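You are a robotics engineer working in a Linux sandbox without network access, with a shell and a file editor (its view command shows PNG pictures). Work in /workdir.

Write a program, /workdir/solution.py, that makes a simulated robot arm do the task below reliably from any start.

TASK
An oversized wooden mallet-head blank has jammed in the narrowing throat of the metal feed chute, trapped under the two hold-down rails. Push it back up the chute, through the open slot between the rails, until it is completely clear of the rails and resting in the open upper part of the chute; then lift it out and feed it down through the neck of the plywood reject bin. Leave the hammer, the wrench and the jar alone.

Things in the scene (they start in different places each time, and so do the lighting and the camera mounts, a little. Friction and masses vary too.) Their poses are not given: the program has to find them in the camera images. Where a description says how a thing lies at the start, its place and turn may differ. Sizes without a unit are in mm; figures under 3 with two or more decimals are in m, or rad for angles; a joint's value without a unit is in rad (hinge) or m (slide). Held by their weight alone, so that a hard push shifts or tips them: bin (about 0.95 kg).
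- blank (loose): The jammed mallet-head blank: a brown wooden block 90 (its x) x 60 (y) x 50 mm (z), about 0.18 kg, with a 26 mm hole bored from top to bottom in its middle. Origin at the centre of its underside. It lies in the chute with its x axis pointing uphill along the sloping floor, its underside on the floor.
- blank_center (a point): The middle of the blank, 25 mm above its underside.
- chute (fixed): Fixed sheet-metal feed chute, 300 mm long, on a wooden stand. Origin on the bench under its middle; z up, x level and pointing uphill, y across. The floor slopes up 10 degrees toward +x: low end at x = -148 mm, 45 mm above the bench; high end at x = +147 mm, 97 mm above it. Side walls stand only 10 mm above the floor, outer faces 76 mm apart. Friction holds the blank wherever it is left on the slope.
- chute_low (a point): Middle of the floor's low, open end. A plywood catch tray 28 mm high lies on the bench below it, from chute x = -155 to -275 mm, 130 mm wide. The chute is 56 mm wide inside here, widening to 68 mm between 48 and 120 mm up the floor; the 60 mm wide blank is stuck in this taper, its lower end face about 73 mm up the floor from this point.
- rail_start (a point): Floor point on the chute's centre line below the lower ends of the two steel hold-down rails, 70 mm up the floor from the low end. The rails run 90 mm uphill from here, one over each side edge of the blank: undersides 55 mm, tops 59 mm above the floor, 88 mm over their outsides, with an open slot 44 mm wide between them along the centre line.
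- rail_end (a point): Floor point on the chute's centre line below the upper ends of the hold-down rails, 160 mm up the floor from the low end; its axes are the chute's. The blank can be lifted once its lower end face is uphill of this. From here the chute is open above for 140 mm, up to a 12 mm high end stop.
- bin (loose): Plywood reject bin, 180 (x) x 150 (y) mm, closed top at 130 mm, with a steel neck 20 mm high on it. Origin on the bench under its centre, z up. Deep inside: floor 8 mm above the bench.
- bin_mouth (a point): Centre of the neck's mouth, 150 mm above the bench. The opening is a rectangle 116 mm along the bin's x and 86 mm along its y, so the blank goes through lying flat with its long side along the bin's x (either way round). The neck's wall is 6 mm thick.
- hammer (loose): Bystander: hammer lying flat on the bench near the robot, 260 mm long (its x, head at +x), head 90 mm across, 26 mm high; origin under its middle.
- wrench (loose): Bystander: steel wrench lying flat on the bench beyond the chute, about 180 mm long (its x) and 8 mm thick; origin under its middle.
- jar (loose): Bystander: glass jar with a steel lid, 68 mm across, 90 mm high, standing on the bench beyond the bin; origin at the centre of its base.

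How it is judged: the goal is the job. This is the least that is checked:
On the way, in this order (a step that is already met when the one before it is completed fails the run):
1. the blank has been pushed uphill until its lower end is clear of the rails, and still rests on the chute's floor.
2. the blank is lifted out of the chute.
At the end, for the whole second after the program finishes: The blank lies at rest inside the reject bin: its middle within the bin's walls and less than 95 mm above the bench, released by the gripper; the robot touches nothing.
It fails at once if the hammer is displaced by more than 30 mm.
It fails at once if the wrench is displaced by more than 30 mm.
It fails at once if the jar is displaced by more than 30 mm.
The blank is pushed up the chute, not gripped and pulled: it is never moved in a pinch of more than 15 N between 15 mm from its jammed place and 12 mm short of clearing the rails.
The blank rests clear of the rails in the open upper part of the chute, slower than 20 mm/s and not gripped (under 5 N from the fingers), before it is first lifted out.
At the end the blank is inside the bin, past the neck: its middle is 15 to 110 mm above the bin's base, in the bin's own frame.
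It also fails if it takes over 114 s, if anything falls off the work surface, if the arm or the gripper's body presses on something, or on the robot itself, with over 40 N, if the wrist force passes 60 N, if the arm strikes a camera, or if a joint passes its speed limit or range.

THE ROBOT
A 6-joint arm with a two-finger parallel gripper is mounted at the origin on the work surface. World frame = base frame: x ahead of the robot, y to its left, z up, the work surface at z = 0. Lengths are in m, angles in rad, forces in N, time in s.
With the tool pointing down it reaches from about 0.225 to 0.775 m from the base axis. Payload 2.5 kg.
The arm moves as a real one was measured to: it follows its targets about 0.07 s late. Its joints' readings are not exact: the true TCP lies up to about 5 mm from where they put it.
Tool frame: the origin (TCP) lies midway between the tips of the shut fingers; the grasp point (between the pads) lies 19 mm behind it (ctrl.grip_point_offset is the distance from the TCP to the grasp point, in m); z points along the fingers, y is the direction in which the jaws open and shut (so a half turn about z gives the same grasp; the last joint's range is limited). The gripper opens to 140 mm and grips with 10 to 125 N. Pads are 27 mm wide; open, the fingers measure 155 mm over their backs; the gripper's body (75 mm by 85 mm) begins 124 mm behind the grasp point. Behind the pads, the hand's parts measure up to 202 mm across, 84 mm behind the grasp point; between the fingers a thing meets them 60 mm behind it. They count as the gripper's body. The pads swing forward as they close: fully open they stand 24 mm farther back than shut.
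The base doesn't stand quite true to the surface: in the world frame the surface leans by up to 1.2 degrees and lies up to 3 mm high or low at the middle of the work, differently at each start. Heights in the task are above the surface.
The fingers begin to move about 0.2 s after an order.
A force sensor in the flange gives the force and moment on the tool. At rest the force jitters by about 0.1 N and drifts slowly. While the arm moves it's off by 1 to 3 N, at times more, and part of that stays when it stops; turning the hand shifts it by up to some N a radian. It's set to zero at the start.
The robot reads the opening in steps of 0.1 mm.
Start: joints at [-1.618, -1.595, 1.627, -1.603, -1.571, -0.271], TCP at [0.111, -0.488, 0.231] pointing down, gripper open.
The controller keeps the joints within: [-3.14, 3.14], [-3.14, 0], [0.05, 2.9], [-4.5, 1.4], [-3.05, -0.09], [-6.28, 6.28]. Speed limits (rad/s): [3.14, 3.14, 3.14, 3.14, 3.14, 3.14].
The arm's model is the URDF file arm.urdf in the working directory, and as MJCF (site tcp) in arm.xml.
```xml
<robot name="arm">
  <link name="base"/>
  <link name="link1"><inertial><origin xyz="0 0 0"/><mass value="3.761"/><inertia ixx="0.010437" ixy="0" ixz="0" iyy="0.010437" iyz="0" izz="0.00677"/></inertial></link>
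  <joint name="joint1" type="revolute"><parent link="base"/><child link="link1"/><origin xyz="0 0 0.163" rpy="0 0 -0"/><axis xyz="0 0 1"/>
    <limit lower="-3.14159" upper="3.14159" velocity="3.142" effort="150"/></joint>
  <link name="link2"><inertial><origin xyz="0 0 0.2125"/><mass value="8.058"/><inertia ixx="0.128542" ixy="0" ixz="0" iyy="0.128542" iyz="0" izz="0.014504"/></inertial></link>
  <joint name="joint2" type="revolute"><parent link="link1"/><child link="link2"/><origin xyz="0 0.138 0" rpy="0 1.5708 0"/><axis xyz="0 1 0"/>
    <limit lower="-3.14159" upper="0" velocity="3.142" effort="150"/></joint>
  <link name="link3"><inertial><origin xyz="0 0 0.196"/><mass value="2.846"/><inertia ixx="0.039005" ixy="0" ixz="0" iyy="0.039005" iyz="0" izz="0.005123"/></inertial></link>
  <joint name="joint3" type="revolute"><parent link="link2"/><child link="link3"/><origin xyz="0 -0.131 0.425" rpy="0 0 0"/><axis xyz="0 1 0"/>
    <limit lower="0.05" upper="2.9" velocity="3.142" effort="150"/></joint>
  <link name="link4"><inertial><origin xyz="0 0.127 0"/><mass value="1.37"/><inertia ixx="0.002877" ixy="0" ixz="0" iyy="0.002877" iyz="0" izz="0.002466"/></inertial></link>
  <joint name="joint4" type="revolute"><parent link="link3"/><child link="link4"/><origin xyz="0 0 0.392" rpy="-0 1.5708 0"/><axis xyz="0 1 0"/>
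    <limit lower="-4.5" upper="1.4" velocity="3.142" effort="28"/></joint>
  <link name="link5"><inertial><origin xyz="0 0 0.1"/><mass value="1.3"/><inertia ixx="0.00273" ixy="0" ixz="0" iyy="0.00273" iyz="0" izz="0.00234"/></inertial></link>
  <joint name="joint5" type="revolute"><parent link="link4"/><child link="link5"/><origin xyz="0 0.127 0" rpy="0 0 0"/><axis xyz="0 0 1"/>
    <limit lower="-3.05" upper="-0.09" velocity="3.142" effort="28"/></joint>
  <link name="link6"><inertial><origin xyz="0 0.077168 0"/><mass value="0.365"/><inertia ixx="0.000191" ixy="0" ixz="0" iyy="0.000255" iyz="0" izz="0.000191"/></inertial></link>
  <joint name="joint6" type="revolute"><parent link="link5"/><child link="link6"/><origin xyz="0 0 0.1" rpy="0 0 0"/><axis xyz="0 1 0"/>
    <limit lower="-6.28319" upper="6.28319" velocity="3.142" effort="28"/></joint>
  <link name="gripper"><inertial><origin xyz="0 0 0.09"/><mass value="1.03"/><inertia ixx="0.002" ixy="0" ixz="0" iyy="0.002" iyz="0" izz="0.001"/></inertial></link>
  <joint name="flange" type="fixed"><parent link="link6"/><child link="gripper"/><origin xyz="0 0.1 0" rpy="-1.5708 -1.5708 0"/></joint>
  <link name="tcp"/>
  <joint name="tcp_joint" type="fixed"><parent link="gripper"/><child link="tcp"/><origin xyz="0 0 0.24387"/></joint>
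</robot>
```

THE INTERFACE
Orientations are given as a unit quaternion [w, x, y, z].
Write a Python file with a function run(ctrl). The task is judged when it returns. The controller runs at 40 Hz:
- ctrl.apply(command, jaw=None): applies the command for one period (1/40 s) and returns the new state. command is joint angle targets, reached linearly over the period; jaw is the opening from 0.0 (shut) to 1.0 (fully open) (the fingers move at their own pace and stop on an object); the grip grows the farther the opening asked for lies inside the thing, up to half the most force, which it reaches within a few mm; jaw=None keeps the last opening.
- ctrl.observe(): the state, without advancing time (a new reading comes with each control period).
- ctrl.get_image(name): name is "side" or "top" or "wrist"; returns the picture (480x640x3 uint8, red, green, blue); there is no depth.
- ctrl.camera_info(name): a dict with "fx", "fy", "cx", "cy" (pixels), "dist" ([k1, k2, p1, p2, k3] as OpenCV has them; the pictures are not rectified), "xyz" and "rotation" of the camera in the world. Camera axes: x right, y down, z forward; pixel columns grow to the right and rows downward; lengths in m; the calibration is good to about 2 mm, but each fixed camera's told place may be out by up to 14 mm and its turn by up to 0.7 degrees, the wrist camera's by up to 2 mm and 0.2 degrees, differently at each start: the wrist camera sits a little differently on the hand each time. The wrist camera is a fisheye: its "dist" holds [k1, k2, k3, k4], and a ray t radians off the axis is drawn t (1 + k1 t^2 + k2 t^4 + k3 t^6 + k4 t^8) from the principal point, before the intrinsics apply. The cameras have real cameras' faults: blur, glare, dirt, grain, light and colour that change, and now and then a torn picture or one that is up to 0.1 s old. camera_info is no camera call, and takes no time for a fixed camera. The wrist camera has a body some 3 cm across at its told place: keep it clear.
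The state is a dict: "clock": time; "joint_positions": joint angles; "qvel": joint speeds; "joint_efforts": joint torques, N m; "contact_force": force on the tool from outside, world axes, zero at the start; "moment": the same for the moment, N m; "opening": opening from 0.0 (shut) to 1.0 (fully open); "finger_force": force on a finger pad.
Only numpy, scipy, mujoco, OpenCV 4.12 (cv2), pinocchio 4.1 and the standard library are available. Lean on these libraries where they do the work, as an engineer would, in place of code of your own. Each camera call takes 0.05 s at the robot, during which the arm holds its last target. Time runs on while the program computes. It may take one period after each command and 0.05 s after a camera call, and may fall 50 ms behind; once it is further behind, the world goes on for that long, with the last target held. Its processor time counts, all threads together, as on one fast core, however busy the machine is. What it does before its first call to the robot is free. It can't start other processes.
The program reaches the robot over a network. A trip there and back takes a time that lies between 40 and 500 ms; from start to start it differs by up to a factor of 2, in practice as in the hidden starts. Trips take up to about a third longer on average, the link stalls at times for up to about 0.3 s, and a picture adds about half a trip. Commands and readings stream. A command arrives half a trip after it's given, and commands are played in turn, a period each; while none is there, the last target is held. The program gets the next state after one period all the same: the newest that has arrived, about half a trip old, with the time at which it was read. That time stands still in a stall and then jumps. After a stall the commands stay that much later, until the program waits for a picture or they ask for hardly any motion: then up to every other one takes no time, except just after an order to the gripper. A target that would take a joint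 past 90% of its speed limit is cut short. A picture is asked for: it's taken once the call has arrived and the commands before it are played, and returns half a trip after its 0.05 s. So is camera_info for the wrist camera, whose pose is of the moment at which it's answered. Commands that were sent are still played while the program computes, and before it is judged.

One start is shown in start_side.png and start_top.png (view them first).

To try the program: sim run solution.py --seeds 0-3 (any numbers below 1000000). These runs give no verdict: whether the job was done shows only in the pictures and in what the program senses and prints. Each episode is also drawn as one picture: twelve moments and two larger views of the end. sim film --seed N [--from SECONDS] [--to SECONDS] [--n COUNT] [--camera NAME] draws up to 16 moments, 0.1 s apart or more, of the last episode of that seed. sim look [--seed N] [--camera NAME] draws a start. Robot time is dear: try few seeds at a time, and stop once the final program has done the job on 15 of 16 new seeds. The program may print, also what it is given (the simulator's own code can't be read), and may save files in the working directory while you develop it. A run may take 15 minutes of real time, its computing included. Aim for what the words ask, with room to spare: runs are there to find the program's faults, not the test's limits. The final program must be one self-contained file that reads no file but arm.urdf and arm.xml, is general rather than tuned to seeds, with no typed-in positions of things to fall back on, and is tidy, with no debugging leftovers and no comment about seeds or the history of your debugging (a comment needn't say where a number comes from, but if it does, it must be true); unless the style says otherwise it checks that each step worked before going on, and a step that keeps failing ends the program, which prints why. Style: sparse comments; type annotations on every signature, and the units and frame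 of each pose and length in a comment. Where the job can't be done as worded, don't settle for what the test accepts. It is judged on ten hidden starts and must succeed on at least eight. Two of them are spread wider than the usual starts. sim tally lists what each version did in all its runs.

View /workdir/start_side.png

View /workdir/start_top.png

```bash
cd /workdir; ls -la; cat arm.xml; sim --help; sim run --help; sim look --help; sim film --help; nproc; python -c "import matplotlib"
```

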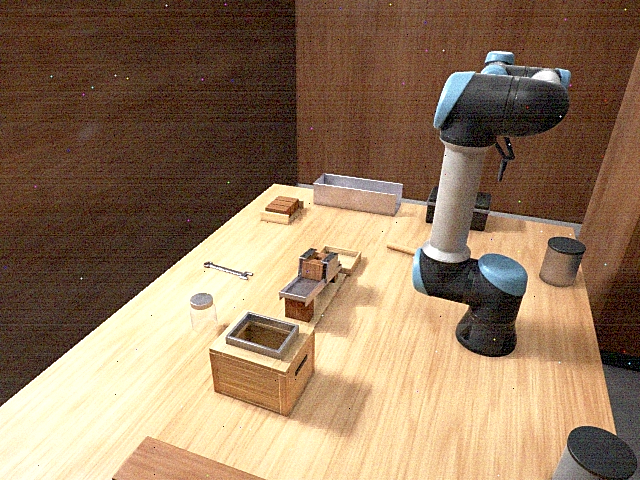

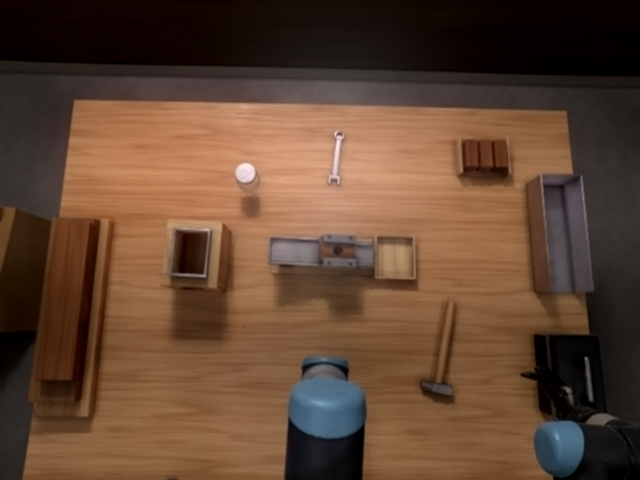

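```text
total 988
drwxr-xr-x  3 agent agent   4096 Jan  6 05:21 .
drwxr-xr-x 23 root  root    4096 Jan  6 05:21 ..
-rw-r--r--  1 agent agent   2854 Jan  1  1970 arm.urdf
-rw-r--r--  1 agent agent   1910 Jan  1  1970 arm.xml
drwxr-xr-x  2 agent agent   4096 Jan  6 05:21 pics
-rw-r--r--  1 agent agent 675147 Jan  1  1970 start_side.png
-rw-r--r--  1 agent agent 313245 Jan  1  1970 start_top.png
<mujoco model="arm">
  <compiler angle="radian" eulerseq="XYZ"/>
  <worldbody>
    <body name="link1" pos="0 0 0.163" euler="0 0 -0">
      <joint name="joint1" axis="0 0 1" range="-3.14159 3.14159" armature="2.92"/>
      <inertial pos="0 0 0" mass="3.761" fullinertia="0.010437 0.010437 0.00677 0 0 0"/>
      <body name="link2" pos="0 0.138 0" euler="0 1.5708 0">
        <joint name="joint2" axis="0 1 0" range="-3.14159 0" armature="2.93"/>
        <inertial pos="0 0 0.2125" mass="8.058" fullinertia="0.128542 0.128542 0.014504 0 0 0"/>
        <body name="link3" pos="0 -0.131 0.425" euler="0 0 0">
          <joint name="joint3" axis="0 1 0" range="0.05 2.9" armature="2.59"/>
          <inertial pos="0 0 0.196" mass="2.846" fullinertia="0.039005 0.039005 0.005123 0 0 0"/>
          <body name="link4" pos="0 0 0.392" euler="-0 1.5708 0">
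            <joint name="joint4" axis="0 1 0" range="-4.5 1.4" armature="0.304"/>
            <inertial pos="0 0.127 0" mass="1.37" fullinertia="0.002877 0.002877 0.002466 0 0 0"/>
            <body name="link5" pos="0 0.127 0" euler="0 0 0">
              <joint name="joint5" axis="0 0 1" range="-3.05 -0.09" armature="0.299"/>
              <inertial pos="0 0 0.1" mass="1.3" fullinertia="0.00273 0.00273 0.00234 0 0 0"/>
              <body name="link6" pos="0 0 0.1" euler="0 0 0">
                <joint name="joint6" axis="0 1 0" range="-6.28319 6.28319" armature="0.292"/>
                <inertial pos="0 0.077168 0" mass="0.365" fullinertia="0.000191 0.000255 0.000191 0 0 0"/>
                <body name="gripper" pos="0 0.1 0" euler="-1.5708 -1.5708 0">
                  <inertial pos="0 0 0.090" mass="1.03" diaginertia="0.002 0.002 0.001"/>
                  <site name="tcp" pos="0 0 0.24387"/>
                </body>
              </body>
            </body>
          </body>
        </body>
      </body>
    </body>
  </worldbody>
</mujoco>usage: sim [-h] {run,look,film,tally} ...

positional arguments:
  {run,look,film,tally}

options:
  -h, --help            show this help message and exit
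usage: sim run [-h] [--seeds SEEDS] [--film] program

positional arguments:
  program

options:
  -h, --help     show this help message and exit
  --seeds SEEDS
  --film
usage: sim look [-h] [--seed SEED] [--camera CAMERA]

options:
  -h, --help       show this help message and exit
  --seed SEED
  --camera CAMERA
usage: sim film [-h] [--seed SEED] [--from START] [--to STOP] [--n N]
                [--camera CAMERA]

options:
  -h, --help       show this help message and exit
  --seed SEED
  --from START
  --to STOP
  --n N
  --camera CAMERA
4
Traceback (most recent call last):
  File "<string>", line 1, in <module>
    import matplotlib
ModuleNotFoundError: No module named 'matplotlib'
```

```bash
cd /workdir; for s in 0 1 2 3 4 5 6 7; do sim look --seed $s --camera top; done; sim look --seed 0 --camera wrist; sim look --seed 0; ls pics; sim tally
```

```text
picture: /workdir/pics/look_1.png
picture: /workdir/pics/look_2.png
picture: /workdir/pics/look_3.png
picture: /workdir/pics/look_4.png
picture: /workdir/pics/look_5.png
picture: /workdir/pics/look_6.png
picture: /workdir/pics/look_7.png
picture: /workdir/pics/look_8.png
picture: /workdir/pics/look_9.png
picture: /workdir/pics/look_10.png
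look_1.png
look_10.png
look_2.png
look_3.png
look_4.png
look_5.png
look_6.png
look_7.png
look_8.png
look_9.png
no runs yet
```

```bash
cd /workdir; python -c "
import cv2,numpy as np
im=[cv2.imread(f'pics/look_{i}.png') for i in range(1,11)]
print([i.shape for i in im])
cv2.imwrite('m.png',np.vstack([np.hstack(im[i:i+3]) for i in (0,3,6)]))"
```

View /workdir/m.png

```text
[(480, 640, 3), (480, 640, 3), (480, 640, 3), (480, 640, 3), (480, 640, 3), (480, 640, 3), (480, 640, 3), (480, 640, 3), (480, 640, 3), (480, 640, 3)]
```

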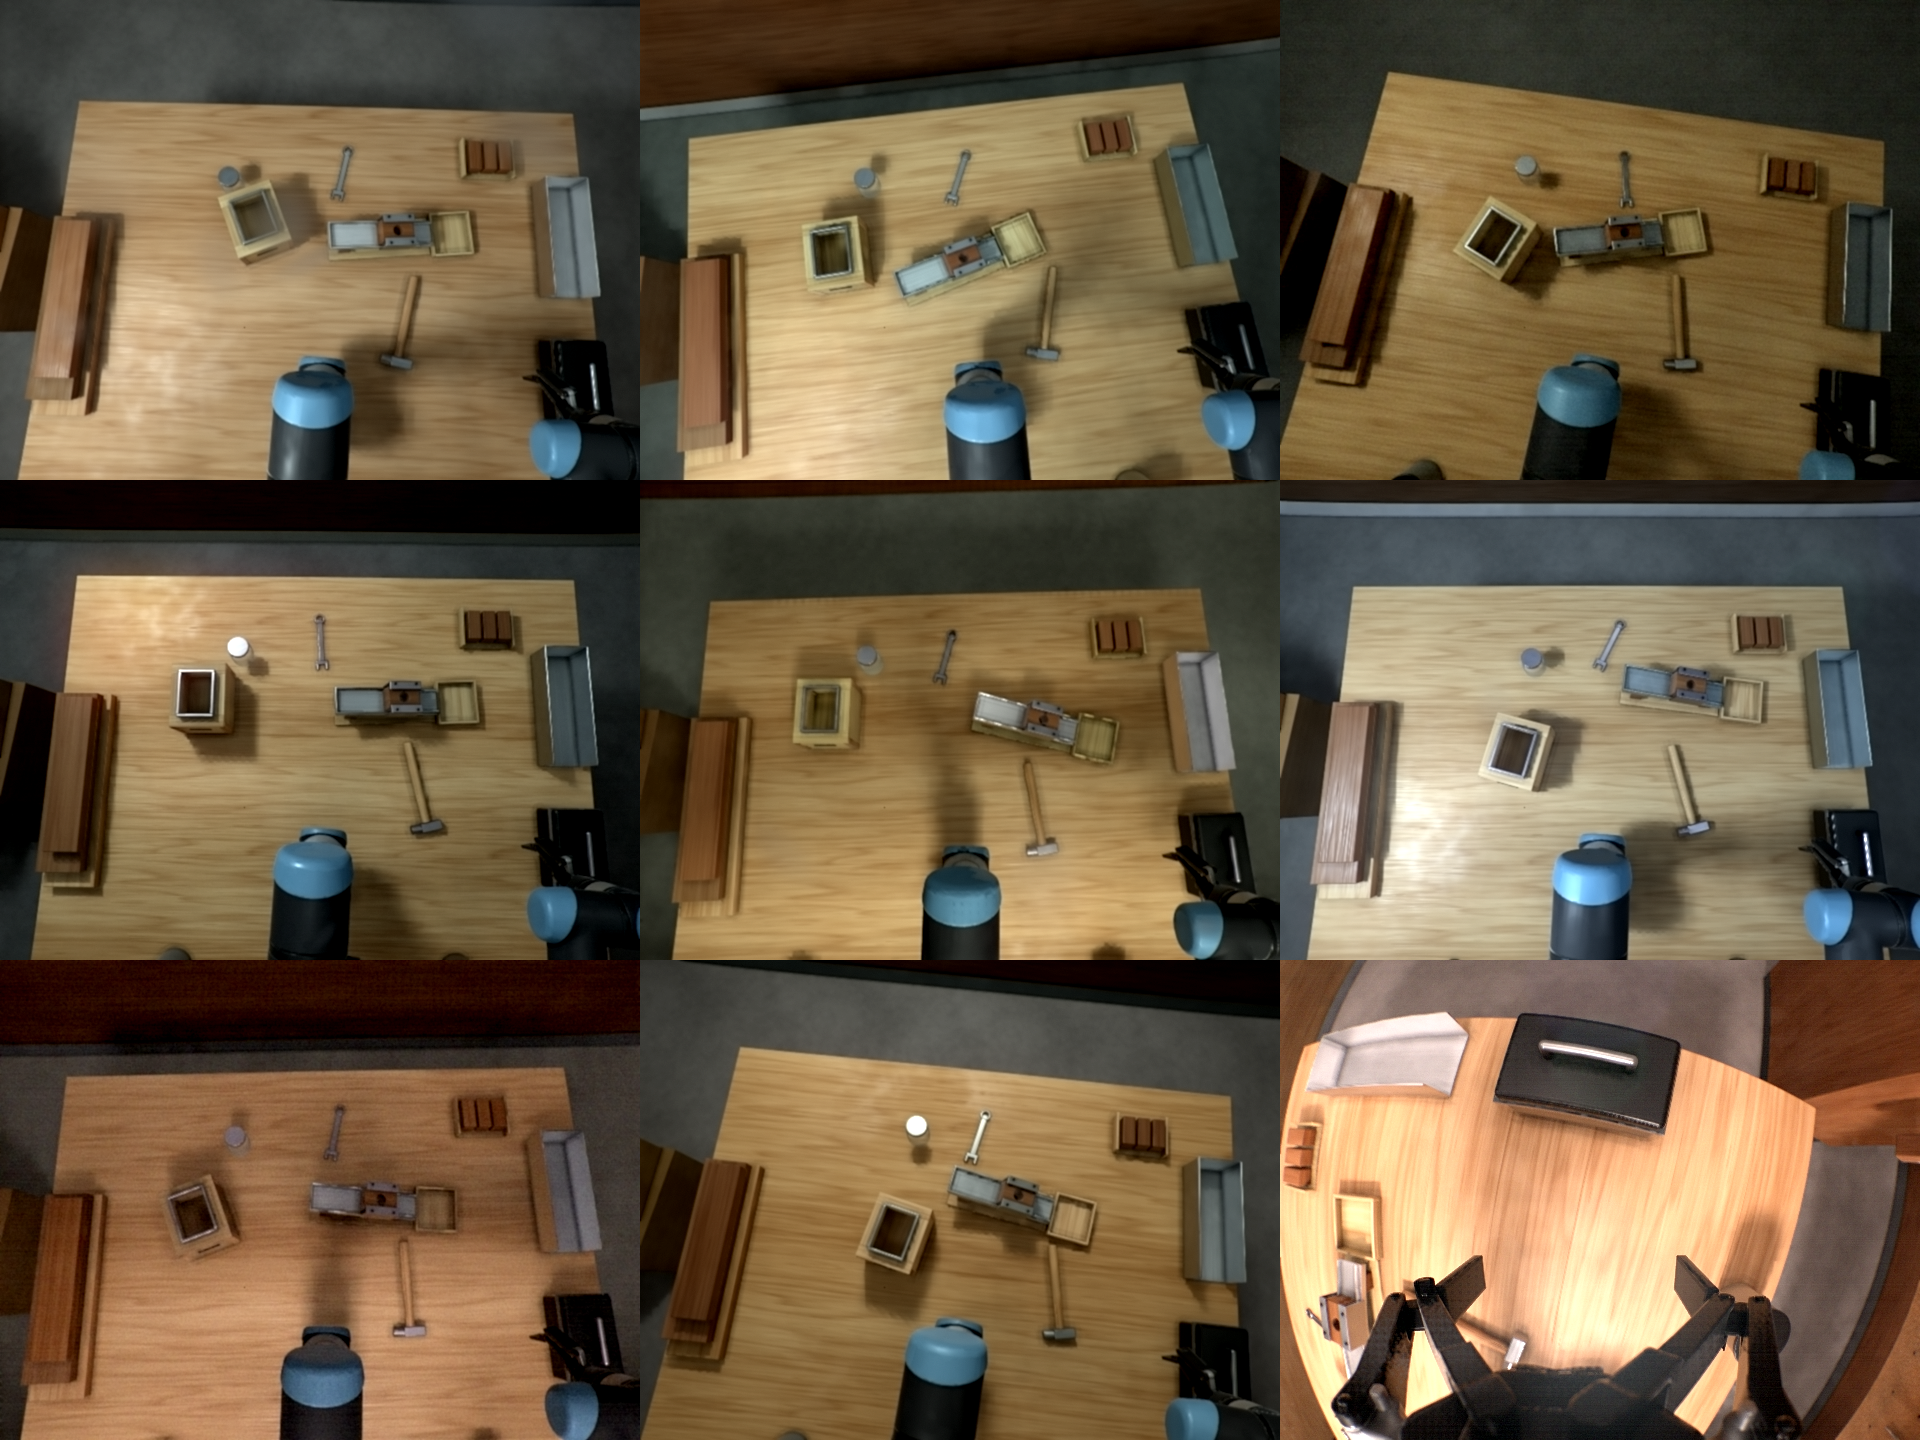

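```bash
cd /workdir; mkdir -p data; cat > probe.py <<'EOF'
import numpy as np, mujoco, pickle, time
from scipy.spatial.transform import Rotation as Rot
M=mujoco.MjModel.from_xml_path('arm.xml');D=mujoco.MjData(M)
def fk(q):
    D.qpos[:]=q;mujoco.mj_kinematics(M,D);mujoco.mj_comPos(M,D)
    return D.site_xpos[0].copy(),D.site_xmat[0].reshape(3,3).copy()
def ik(p,R,q):
    q=np.array(q,float);J=np.zeros((6,6))
    for i in range(100):
        a,b=fk(q);e=np.r_[p-a,Rot.from_matrix(R@b.T).as_rotvec()]
        if np.abs(e).max()<1e-6:break
        mujoco.mj_jacSite(M,D,J[:3],J[3:],0)
        d=np.linalg.solve(J,e);q+=d*min(1,.3/np.abs(d).max())
    return q
def down(y): return Rot.from_euler('z',y).as_matrix()@np.diag([1,-1,-1.])
def run(ctrl):
    s=ctrl.observe();print(s,ctrl.grip_point_offset)
    q=np.array(s['joint_positions']);p,R=fk(q);print(p,R)
    out=[]
    def snap(n):
        im=ctrl.get_image(n);c=ctrl.camera_info(n);out.append((n,im,c,ctrl.observe()));return c
    for n in('top','top','side','wrist'):
        c=snap(n);print(n,c,ctrl.observe()['clock'])
    def go(q1,T,jaw=None):
        nonlocal q
        for t in np.linspace(0,1,int(T*40)): ctrl.apply(q+(q1-q)*(3*t*t-2*t**3),jaw)
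        q=q1
        for i in range(16): ctrl.apply(q,jaw)
    y0=np.arctan2(R[1,0],R[0,0])
    q1=q.copy();q1[0]=-.3;q1=ik(np.array([.5,0,.3]),fk(q1)[1],q1)
    go(q1,2.5);snap('wrist');snap('side')
    for P,y,j in(([.5,-.05,.22],np.pi/2,1),([.5,-.1,.2],np.pi/2,0),([.5,.3,.26],np.pi/2,.43),([.5,.3,.26],0,.43),([.45,.1,.26],0,0)):
        go(ik(np.array(P),down(y),q),2.5,j);snap('wrist');snap('side');print(q,ctrl.observe())
    pickle.dump(out,open(f'data/p{int(time.time()*1000)}.pkl','wb'))
EOF
time sim run probe.py --seeds 0; ls data
```

```text
seed 0: ran (32.0 s)
  peaks (forces smoothed over 0.04 s; joint_speed as a share of its limit): {'wrist_N': 2.36, 'joint_speed': 0.33}
  printed:
    {'clock': 0.0, 'joint_positions': array([-1.618308, -1.5945  ,  1.627224, -1.6035  , -1.5708  , -0.271332]), 'qvel': array([ 0.00142004, -0.00080785, -0.00265568, -0.00140448, -0.00258038,
           -0.00020284]), 'joint_efforts': array([-1.36139010e-01, -2.19193177e+01, -2.37426343e+01, -2.68513438e+00,
           -6.83577397e-03,  7.57708768e-03]), 'contact_force': array([0., 0., 0.]), 'moment': array([-3.26394619e-05, -4.59247656e-04,  2.77803683e-04]), 'finger_force': 0.0, 'opening': 1.0000499999999999} 0.0188
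    [ 0.11096846 -0.48752973  0.23118092] [[ 2.21959850e-01 -9.75055806e-01 -5.93633430e-06]
     [-9.75055806e-01 -2.21959850e-01  2.70011272e-05]
     [-2.76452337e-05 -2.04908924e-07 -1.00000000e+00]]
    top {'fx': 423.28, 'fy': 423.28, 'cx': 319.5, 'cy': 239.5, 'dist': array([-0.05,  0.06,  0.  ,  0.  ,  0.  ]), 'xyz': array([ 0.29070762, -0.008129  ,  1.24937544]), 'rotation': array([-0.07297007,  0.70945249, -0.6978625 ,  0.06588222])} 0.4167
    top {'fx': 423.28, 'fy': 423.28, 'cx': 319.5, 'cy': 239.5, 'dist': array([-0.05,  0.06,  0.  ,  0.  ,  0.  ]), 'xyz': array([ 0.29070762, -0.008129  ,  1.24937544]), 'rotation': array([-0.07297007,  0.70945249, -0.6978625 ,  0.06588222])} 1.0833
    side {'fx': 471.7, 'fy': 471.7, 'cx': 305.7, 'cy': 263.4, 'dist': array([-0.0166,  0.    ,  0.    ,  0.    ,  0.    ]), 'xyz': array([0.06541078, 1.04994639, 0.80829136]), 'rotation': array([ 0.09932606, -0.17453962,  0.8569211 , -0.47471726])} 1.6667
    wrist {'fx': 299.088, 'fy': 299.17600000000004, 'cx': 316.976, 'cy': 273.46, 'dist': array([-0.02293,  0.00081, -0.00123, -0.00019]), 'xyz': array([ 0.11251723, -0.56166766,  0.45499392]), 'rotation': array([-0.01195704, -0.11181366,  0.98789817,  0.1068267 ])} 2.7
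    [-0.36960459 -1.58718272  1.64862753 -1.63224506 -1.57079765 -1.94039724] {'clock': 11.95, 'joint_positions': array([-0.369612, -1.587168,  1.64862 , -1.632264, -1.570812, -1.940388]), 'qvel': array([ 0.0001579 , -0.00153995,  0.00154868, -0.00176201, -0.00082866,
            0.00115233]), 'joint_efforts': array([-2.99809573e-01, -2.25516671e+01, -2.37064182e+01, -2.66636045e+00,
           -1.17698939e-02, -5.40063979e-03]), 'contact_force': array([ -3.74764341, -12.06869555,  -0.30635437]), 'moment': array([-0.40635751,  0.13815087,  0.12131419]), 'finger_force': 0.0, 'opening': 1.0000499999999999}
    [-0.46331375 -1.56498557  1.6777783  -1.68359311 -1.57079797 -2.03410641] {'clock': 16.5333, 'joint_positions': array([-0.46332 , -1.564992,  1.677768, -1.683624, -1.570812, -2.034108]), 'qvel': array([-0.00135267,  0.00079745,  0.00106637,  0.00134814,  0.00263135,
           -0.00169254]), 'joint_efforts': array([-3.29996648e-01, -2.34508382e+01, -2.36102422e+01, -2.64017023e+00,
           -3.86470079e-02,  1.09736121e-02]), 'contact_force': array([ -4.14100926, -11.77253453,  -0.0367741 ]), 'moment': array([-0.39217893,  0.13643078,  0.11665655]), 'finger_force': 0.0, 'opening': 0.0}
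    [ 0.30853892 -1.39065045  1.33258333 -1.51273305 -1.57079521 -1.26225374] {'clock': 21.025, 'joint_positions': array([ 0.308544, -1.390644,  1.332576, -1.512744, -1.570776, -1.262244]), 'qvel': array([-0.00052974,  0.00075366,  0.00089909, -0.00064527,  0.0026645 ,
            0.00098586]), 'joint_efforts': array([-3.22631339e-01, -3.18115926e+01, -2.36282890e+01, -2.63225310e+00,
           -2.57541282e-02,  1.11388278e-02]), 'contact_force': array([ -3.17681015, -11.06099287,   0.32568276]), 'moment': array([-0.3810544 ,  0.12142868,  0.1106866 ]), 'finger_force': 0.0, 'opening': 0.4302071428571428}
    [ 0.30853838 -1.39065169  1.33258578 -1.5127389  -1.57079282  0.30854205] {'clock': 25.8167, 'joint_positions': array([ 0.308532, -1.390656,  1.332588, -1.512756, -1.570788,  0.308532]), 'qvel': array([ 0.002741  , -0.00092165,  0.00150425,  0.00151681,  0.001856  ,
            0.00230755]), 'joint_efforts': array([-3.27137453e-01, -3.17709756e+01, -2.37027669e+01, -2.64114546e+00,
           -3.96180370e-02,  2.02601178e-03]), 'contact_force': array([-6.84385754, -4.01297532, -0.46037636]), 'moment': array([-0.14849861,  0.2407164 ,  0.04696982]), 'finger_force': 0.0, 'opening': 0.4302071428571428}
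    [-0.07627645 -1.68984295  1.64166284 -1.52262329 -1.57079266 -0.07627278] {'clock': 30.5167, 'joint_positions': array([-0.076284, -1.689852,  1.641684, -1.52262 , -1.5708  , -0.076272]), 'qvel': array([-5.81970486e-05,  7.62269243e-04,  6.00216683e-04,  2.22307151e-03,
            3.66769787e-03,  1.45156268e-04]), 'joint_efforts': array([-2.26695404e-01, -1.80391664e+01, -2.37244293e+01, -2.65673504e+00,
           -3.30129725e-02, -9.49854108e-03]), 'contact_force': array([-7.09629471, -3.73939612, -0.1302235 ]), 'moment': array([-0.12810876,  0.26061005,  0.05095396]), 'finger_force': 0.0, 'opening': 0.0}
seed 0 drawn, picture: /workdir/pics/film_1_0.png
1 run
p1799213004796.pkl

real	0m23.625s
user	0m0.024s
sys	0m0.008s
```

```bash
cd /workdir; python -c "
import cv2,numpy as np,pickle,glob
from probe import *
d=pickle.load(open(glob.glob('data/*.pkl')[0],'rb'))
im=[x[1][...,::-1] for x in d if x[0]=='wrist'][1:]
cv2.imwrite('m.png',np.vstack([np.hstack(im[i:i+3]) for i in (0,3)]))
im=[x[1][...,::-1] for x in d if x[0]=='side'][1:]
cv2.imwrite('m2.png',np.vstack([np.hstack(im[i:i+3]) for i in (0,3)]))
np.set_printoptions(precision=4,suppress=True)
for n,i,c,s in d:
  if n=='wrist':
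    p,R=fk(s['joint_positions']);print(R.T@(c['xyz']-p),(R.T@Rot.from_quat(c['rotation'],scalar_first=True).as_matrix()).ravel())
"
```

View /workdir/m.png

View /workdir/m2.png

```text
[ 0.0726  0.0149 -0.2238] [ 0.0016 -0.9769 -0.2137  1.      0.0016  0.0001  0.0003 -0.2137  0.9769]
[ 0.0726  0.015  -0.2238] [ 0.0016 -0.9769 -0.2137  1.      0.0016  0.0001  0.0003 -0.2137  0.9769]
[ 0.0726  0.0149 -0.2238] [ 0.0016 -0.9769 -0.2138  1.      0.0016  0.0001  0.0003 -0.2138  0.9769]
[ 0.0726  0.0149 -0.2238] [ 0.0016 -0.9769 -0.2138  1.      0.0016  0.0001  0.0003 -0.2138  0.9769]
[ 0.0726  0.0149 -0.2238] [ 0.0016 -0.9769 -0.2137  1.      0.0016  0.0001  0.0003 -0.2137  0.9769]
[ 0.0726  0.015  -0.2238] [ 0.0016 -0.9769 -0.2137  1.      0.0016  0.0001  0.0003 -0.2137  0.9769]
[ 0.0726  0.0149 -0.2238] [ 0.0016 -0.9769 -0.2138  1.      0.0016  0.0001  0.0003 -0.2138  0.9769]
```

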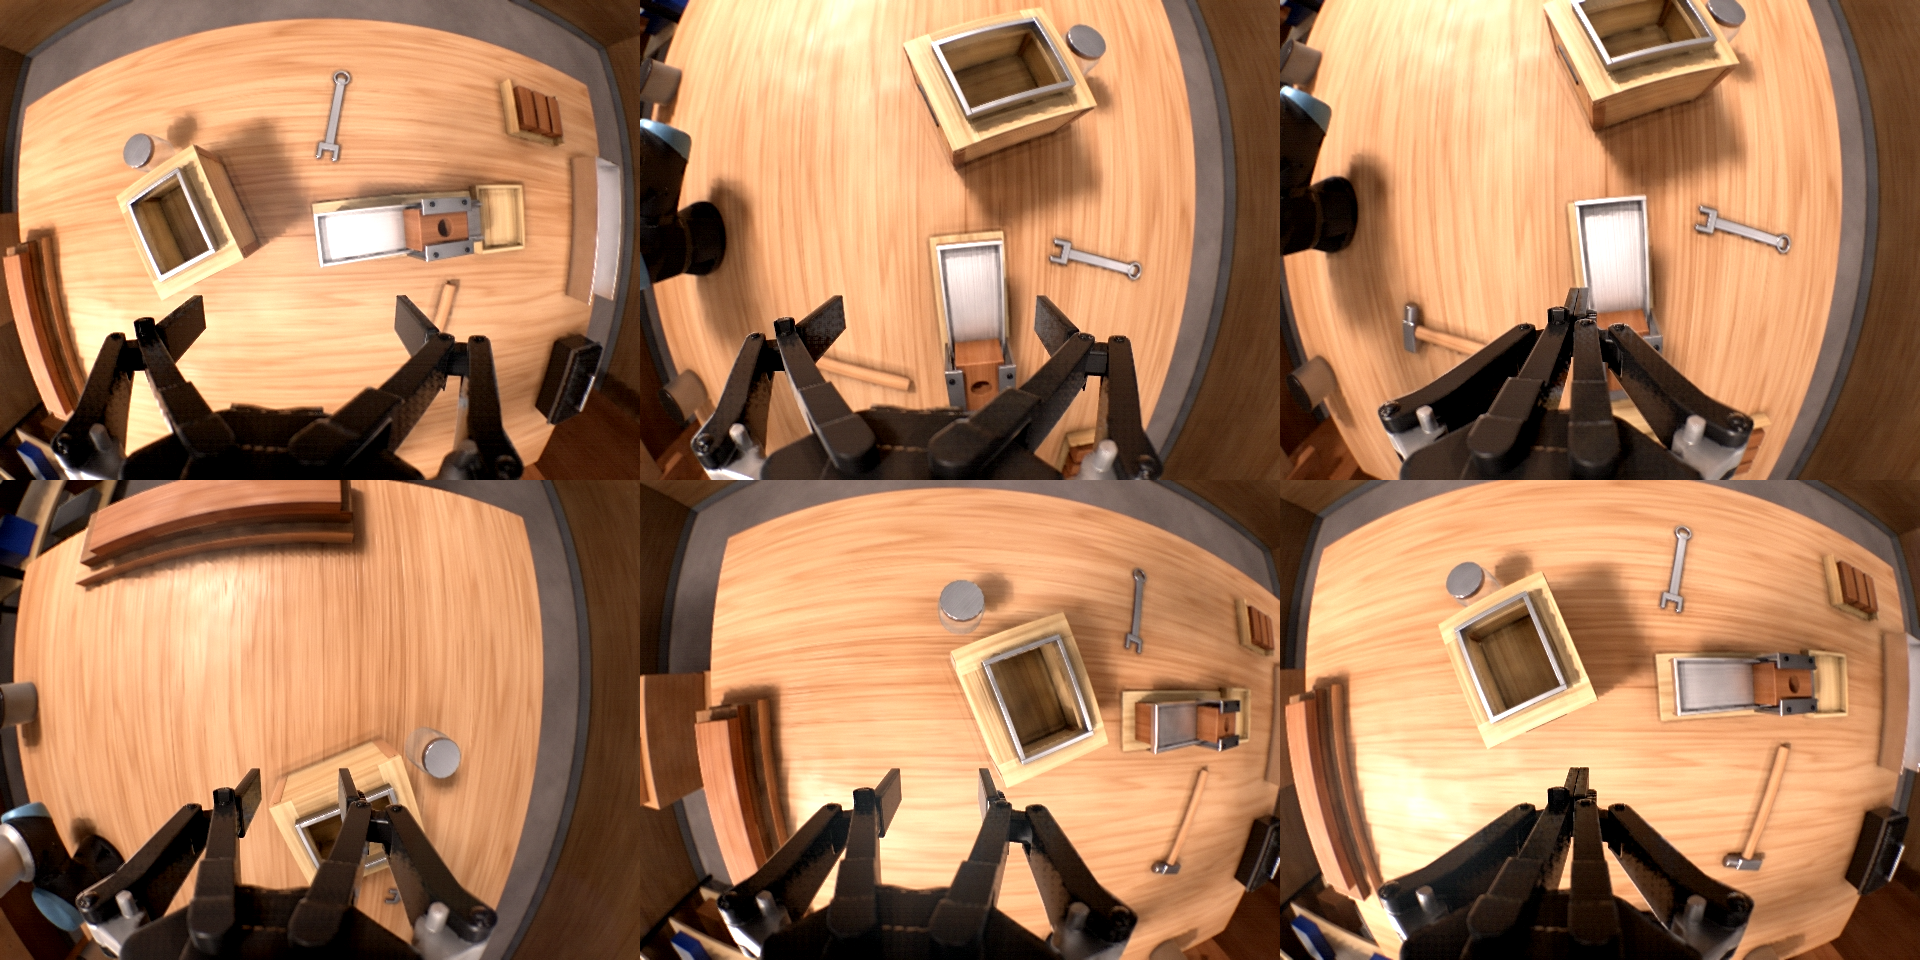

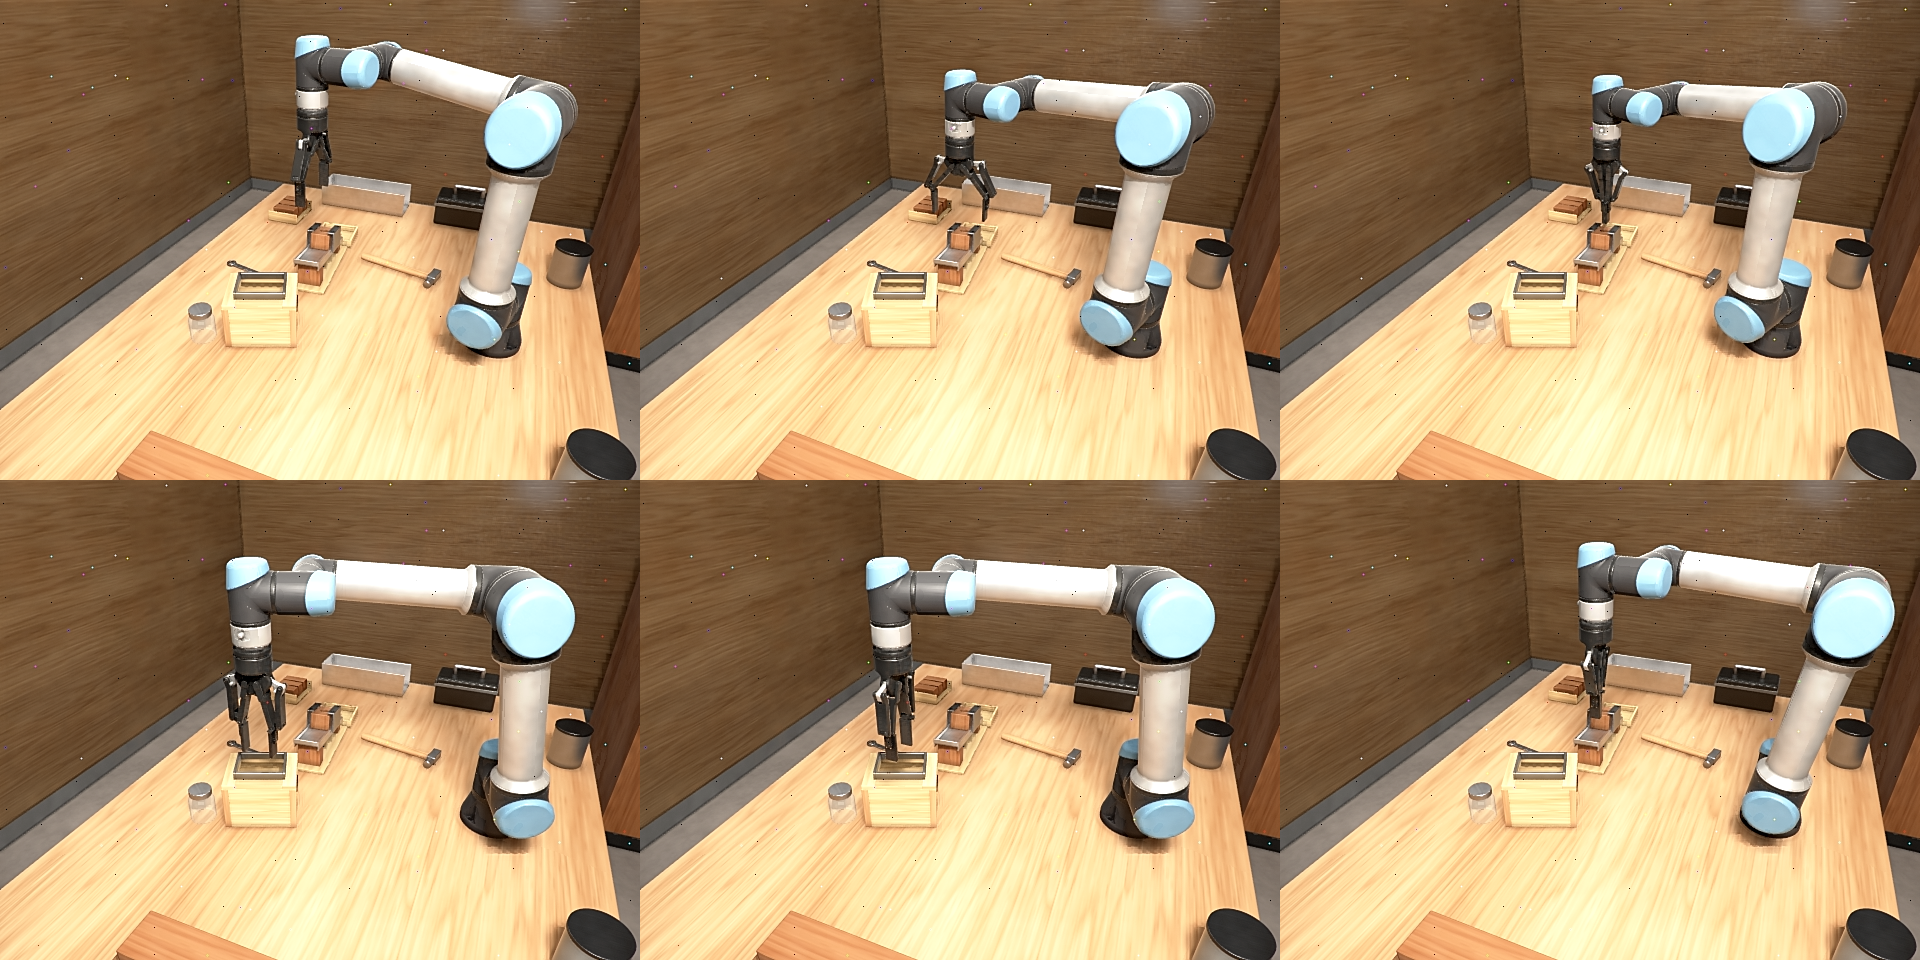

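```bash
cd /workdir; python -c "
import cv2,numpy as np,pickle,glob
d=pickle.load(open(glob.glob('data/*.pkl')[0],'rb'))
im=[x[1][...,::-1] for x in d if x[0]=='wrist'][1:]
sd=[x[1][...,::-1] for x in d if x[0]=='side'][1:]
z=lambda i,x,y,w,h:cv2.resize(i[y:y+h,x:x+w],(900,600),interpolation=cv2.INTER_CUBIC)
cv2.imwrite('m.png',np.vstack([np.hstack([z(im[0],305,150,225,150),z(im[1],180,220,300,200)]),np.hstack([z(im[4],290,120,330,220),z(sd[3],170,170,210,140)])]))
"; mkdir -p tops; for s in $(seq 0 47); do f=$(sim look --seed $s --camera top | awk '{print $2}'); mv $f tops/$s.png; done; ls tops | wc -l
```

View /workdir/m.png

```text
48
```

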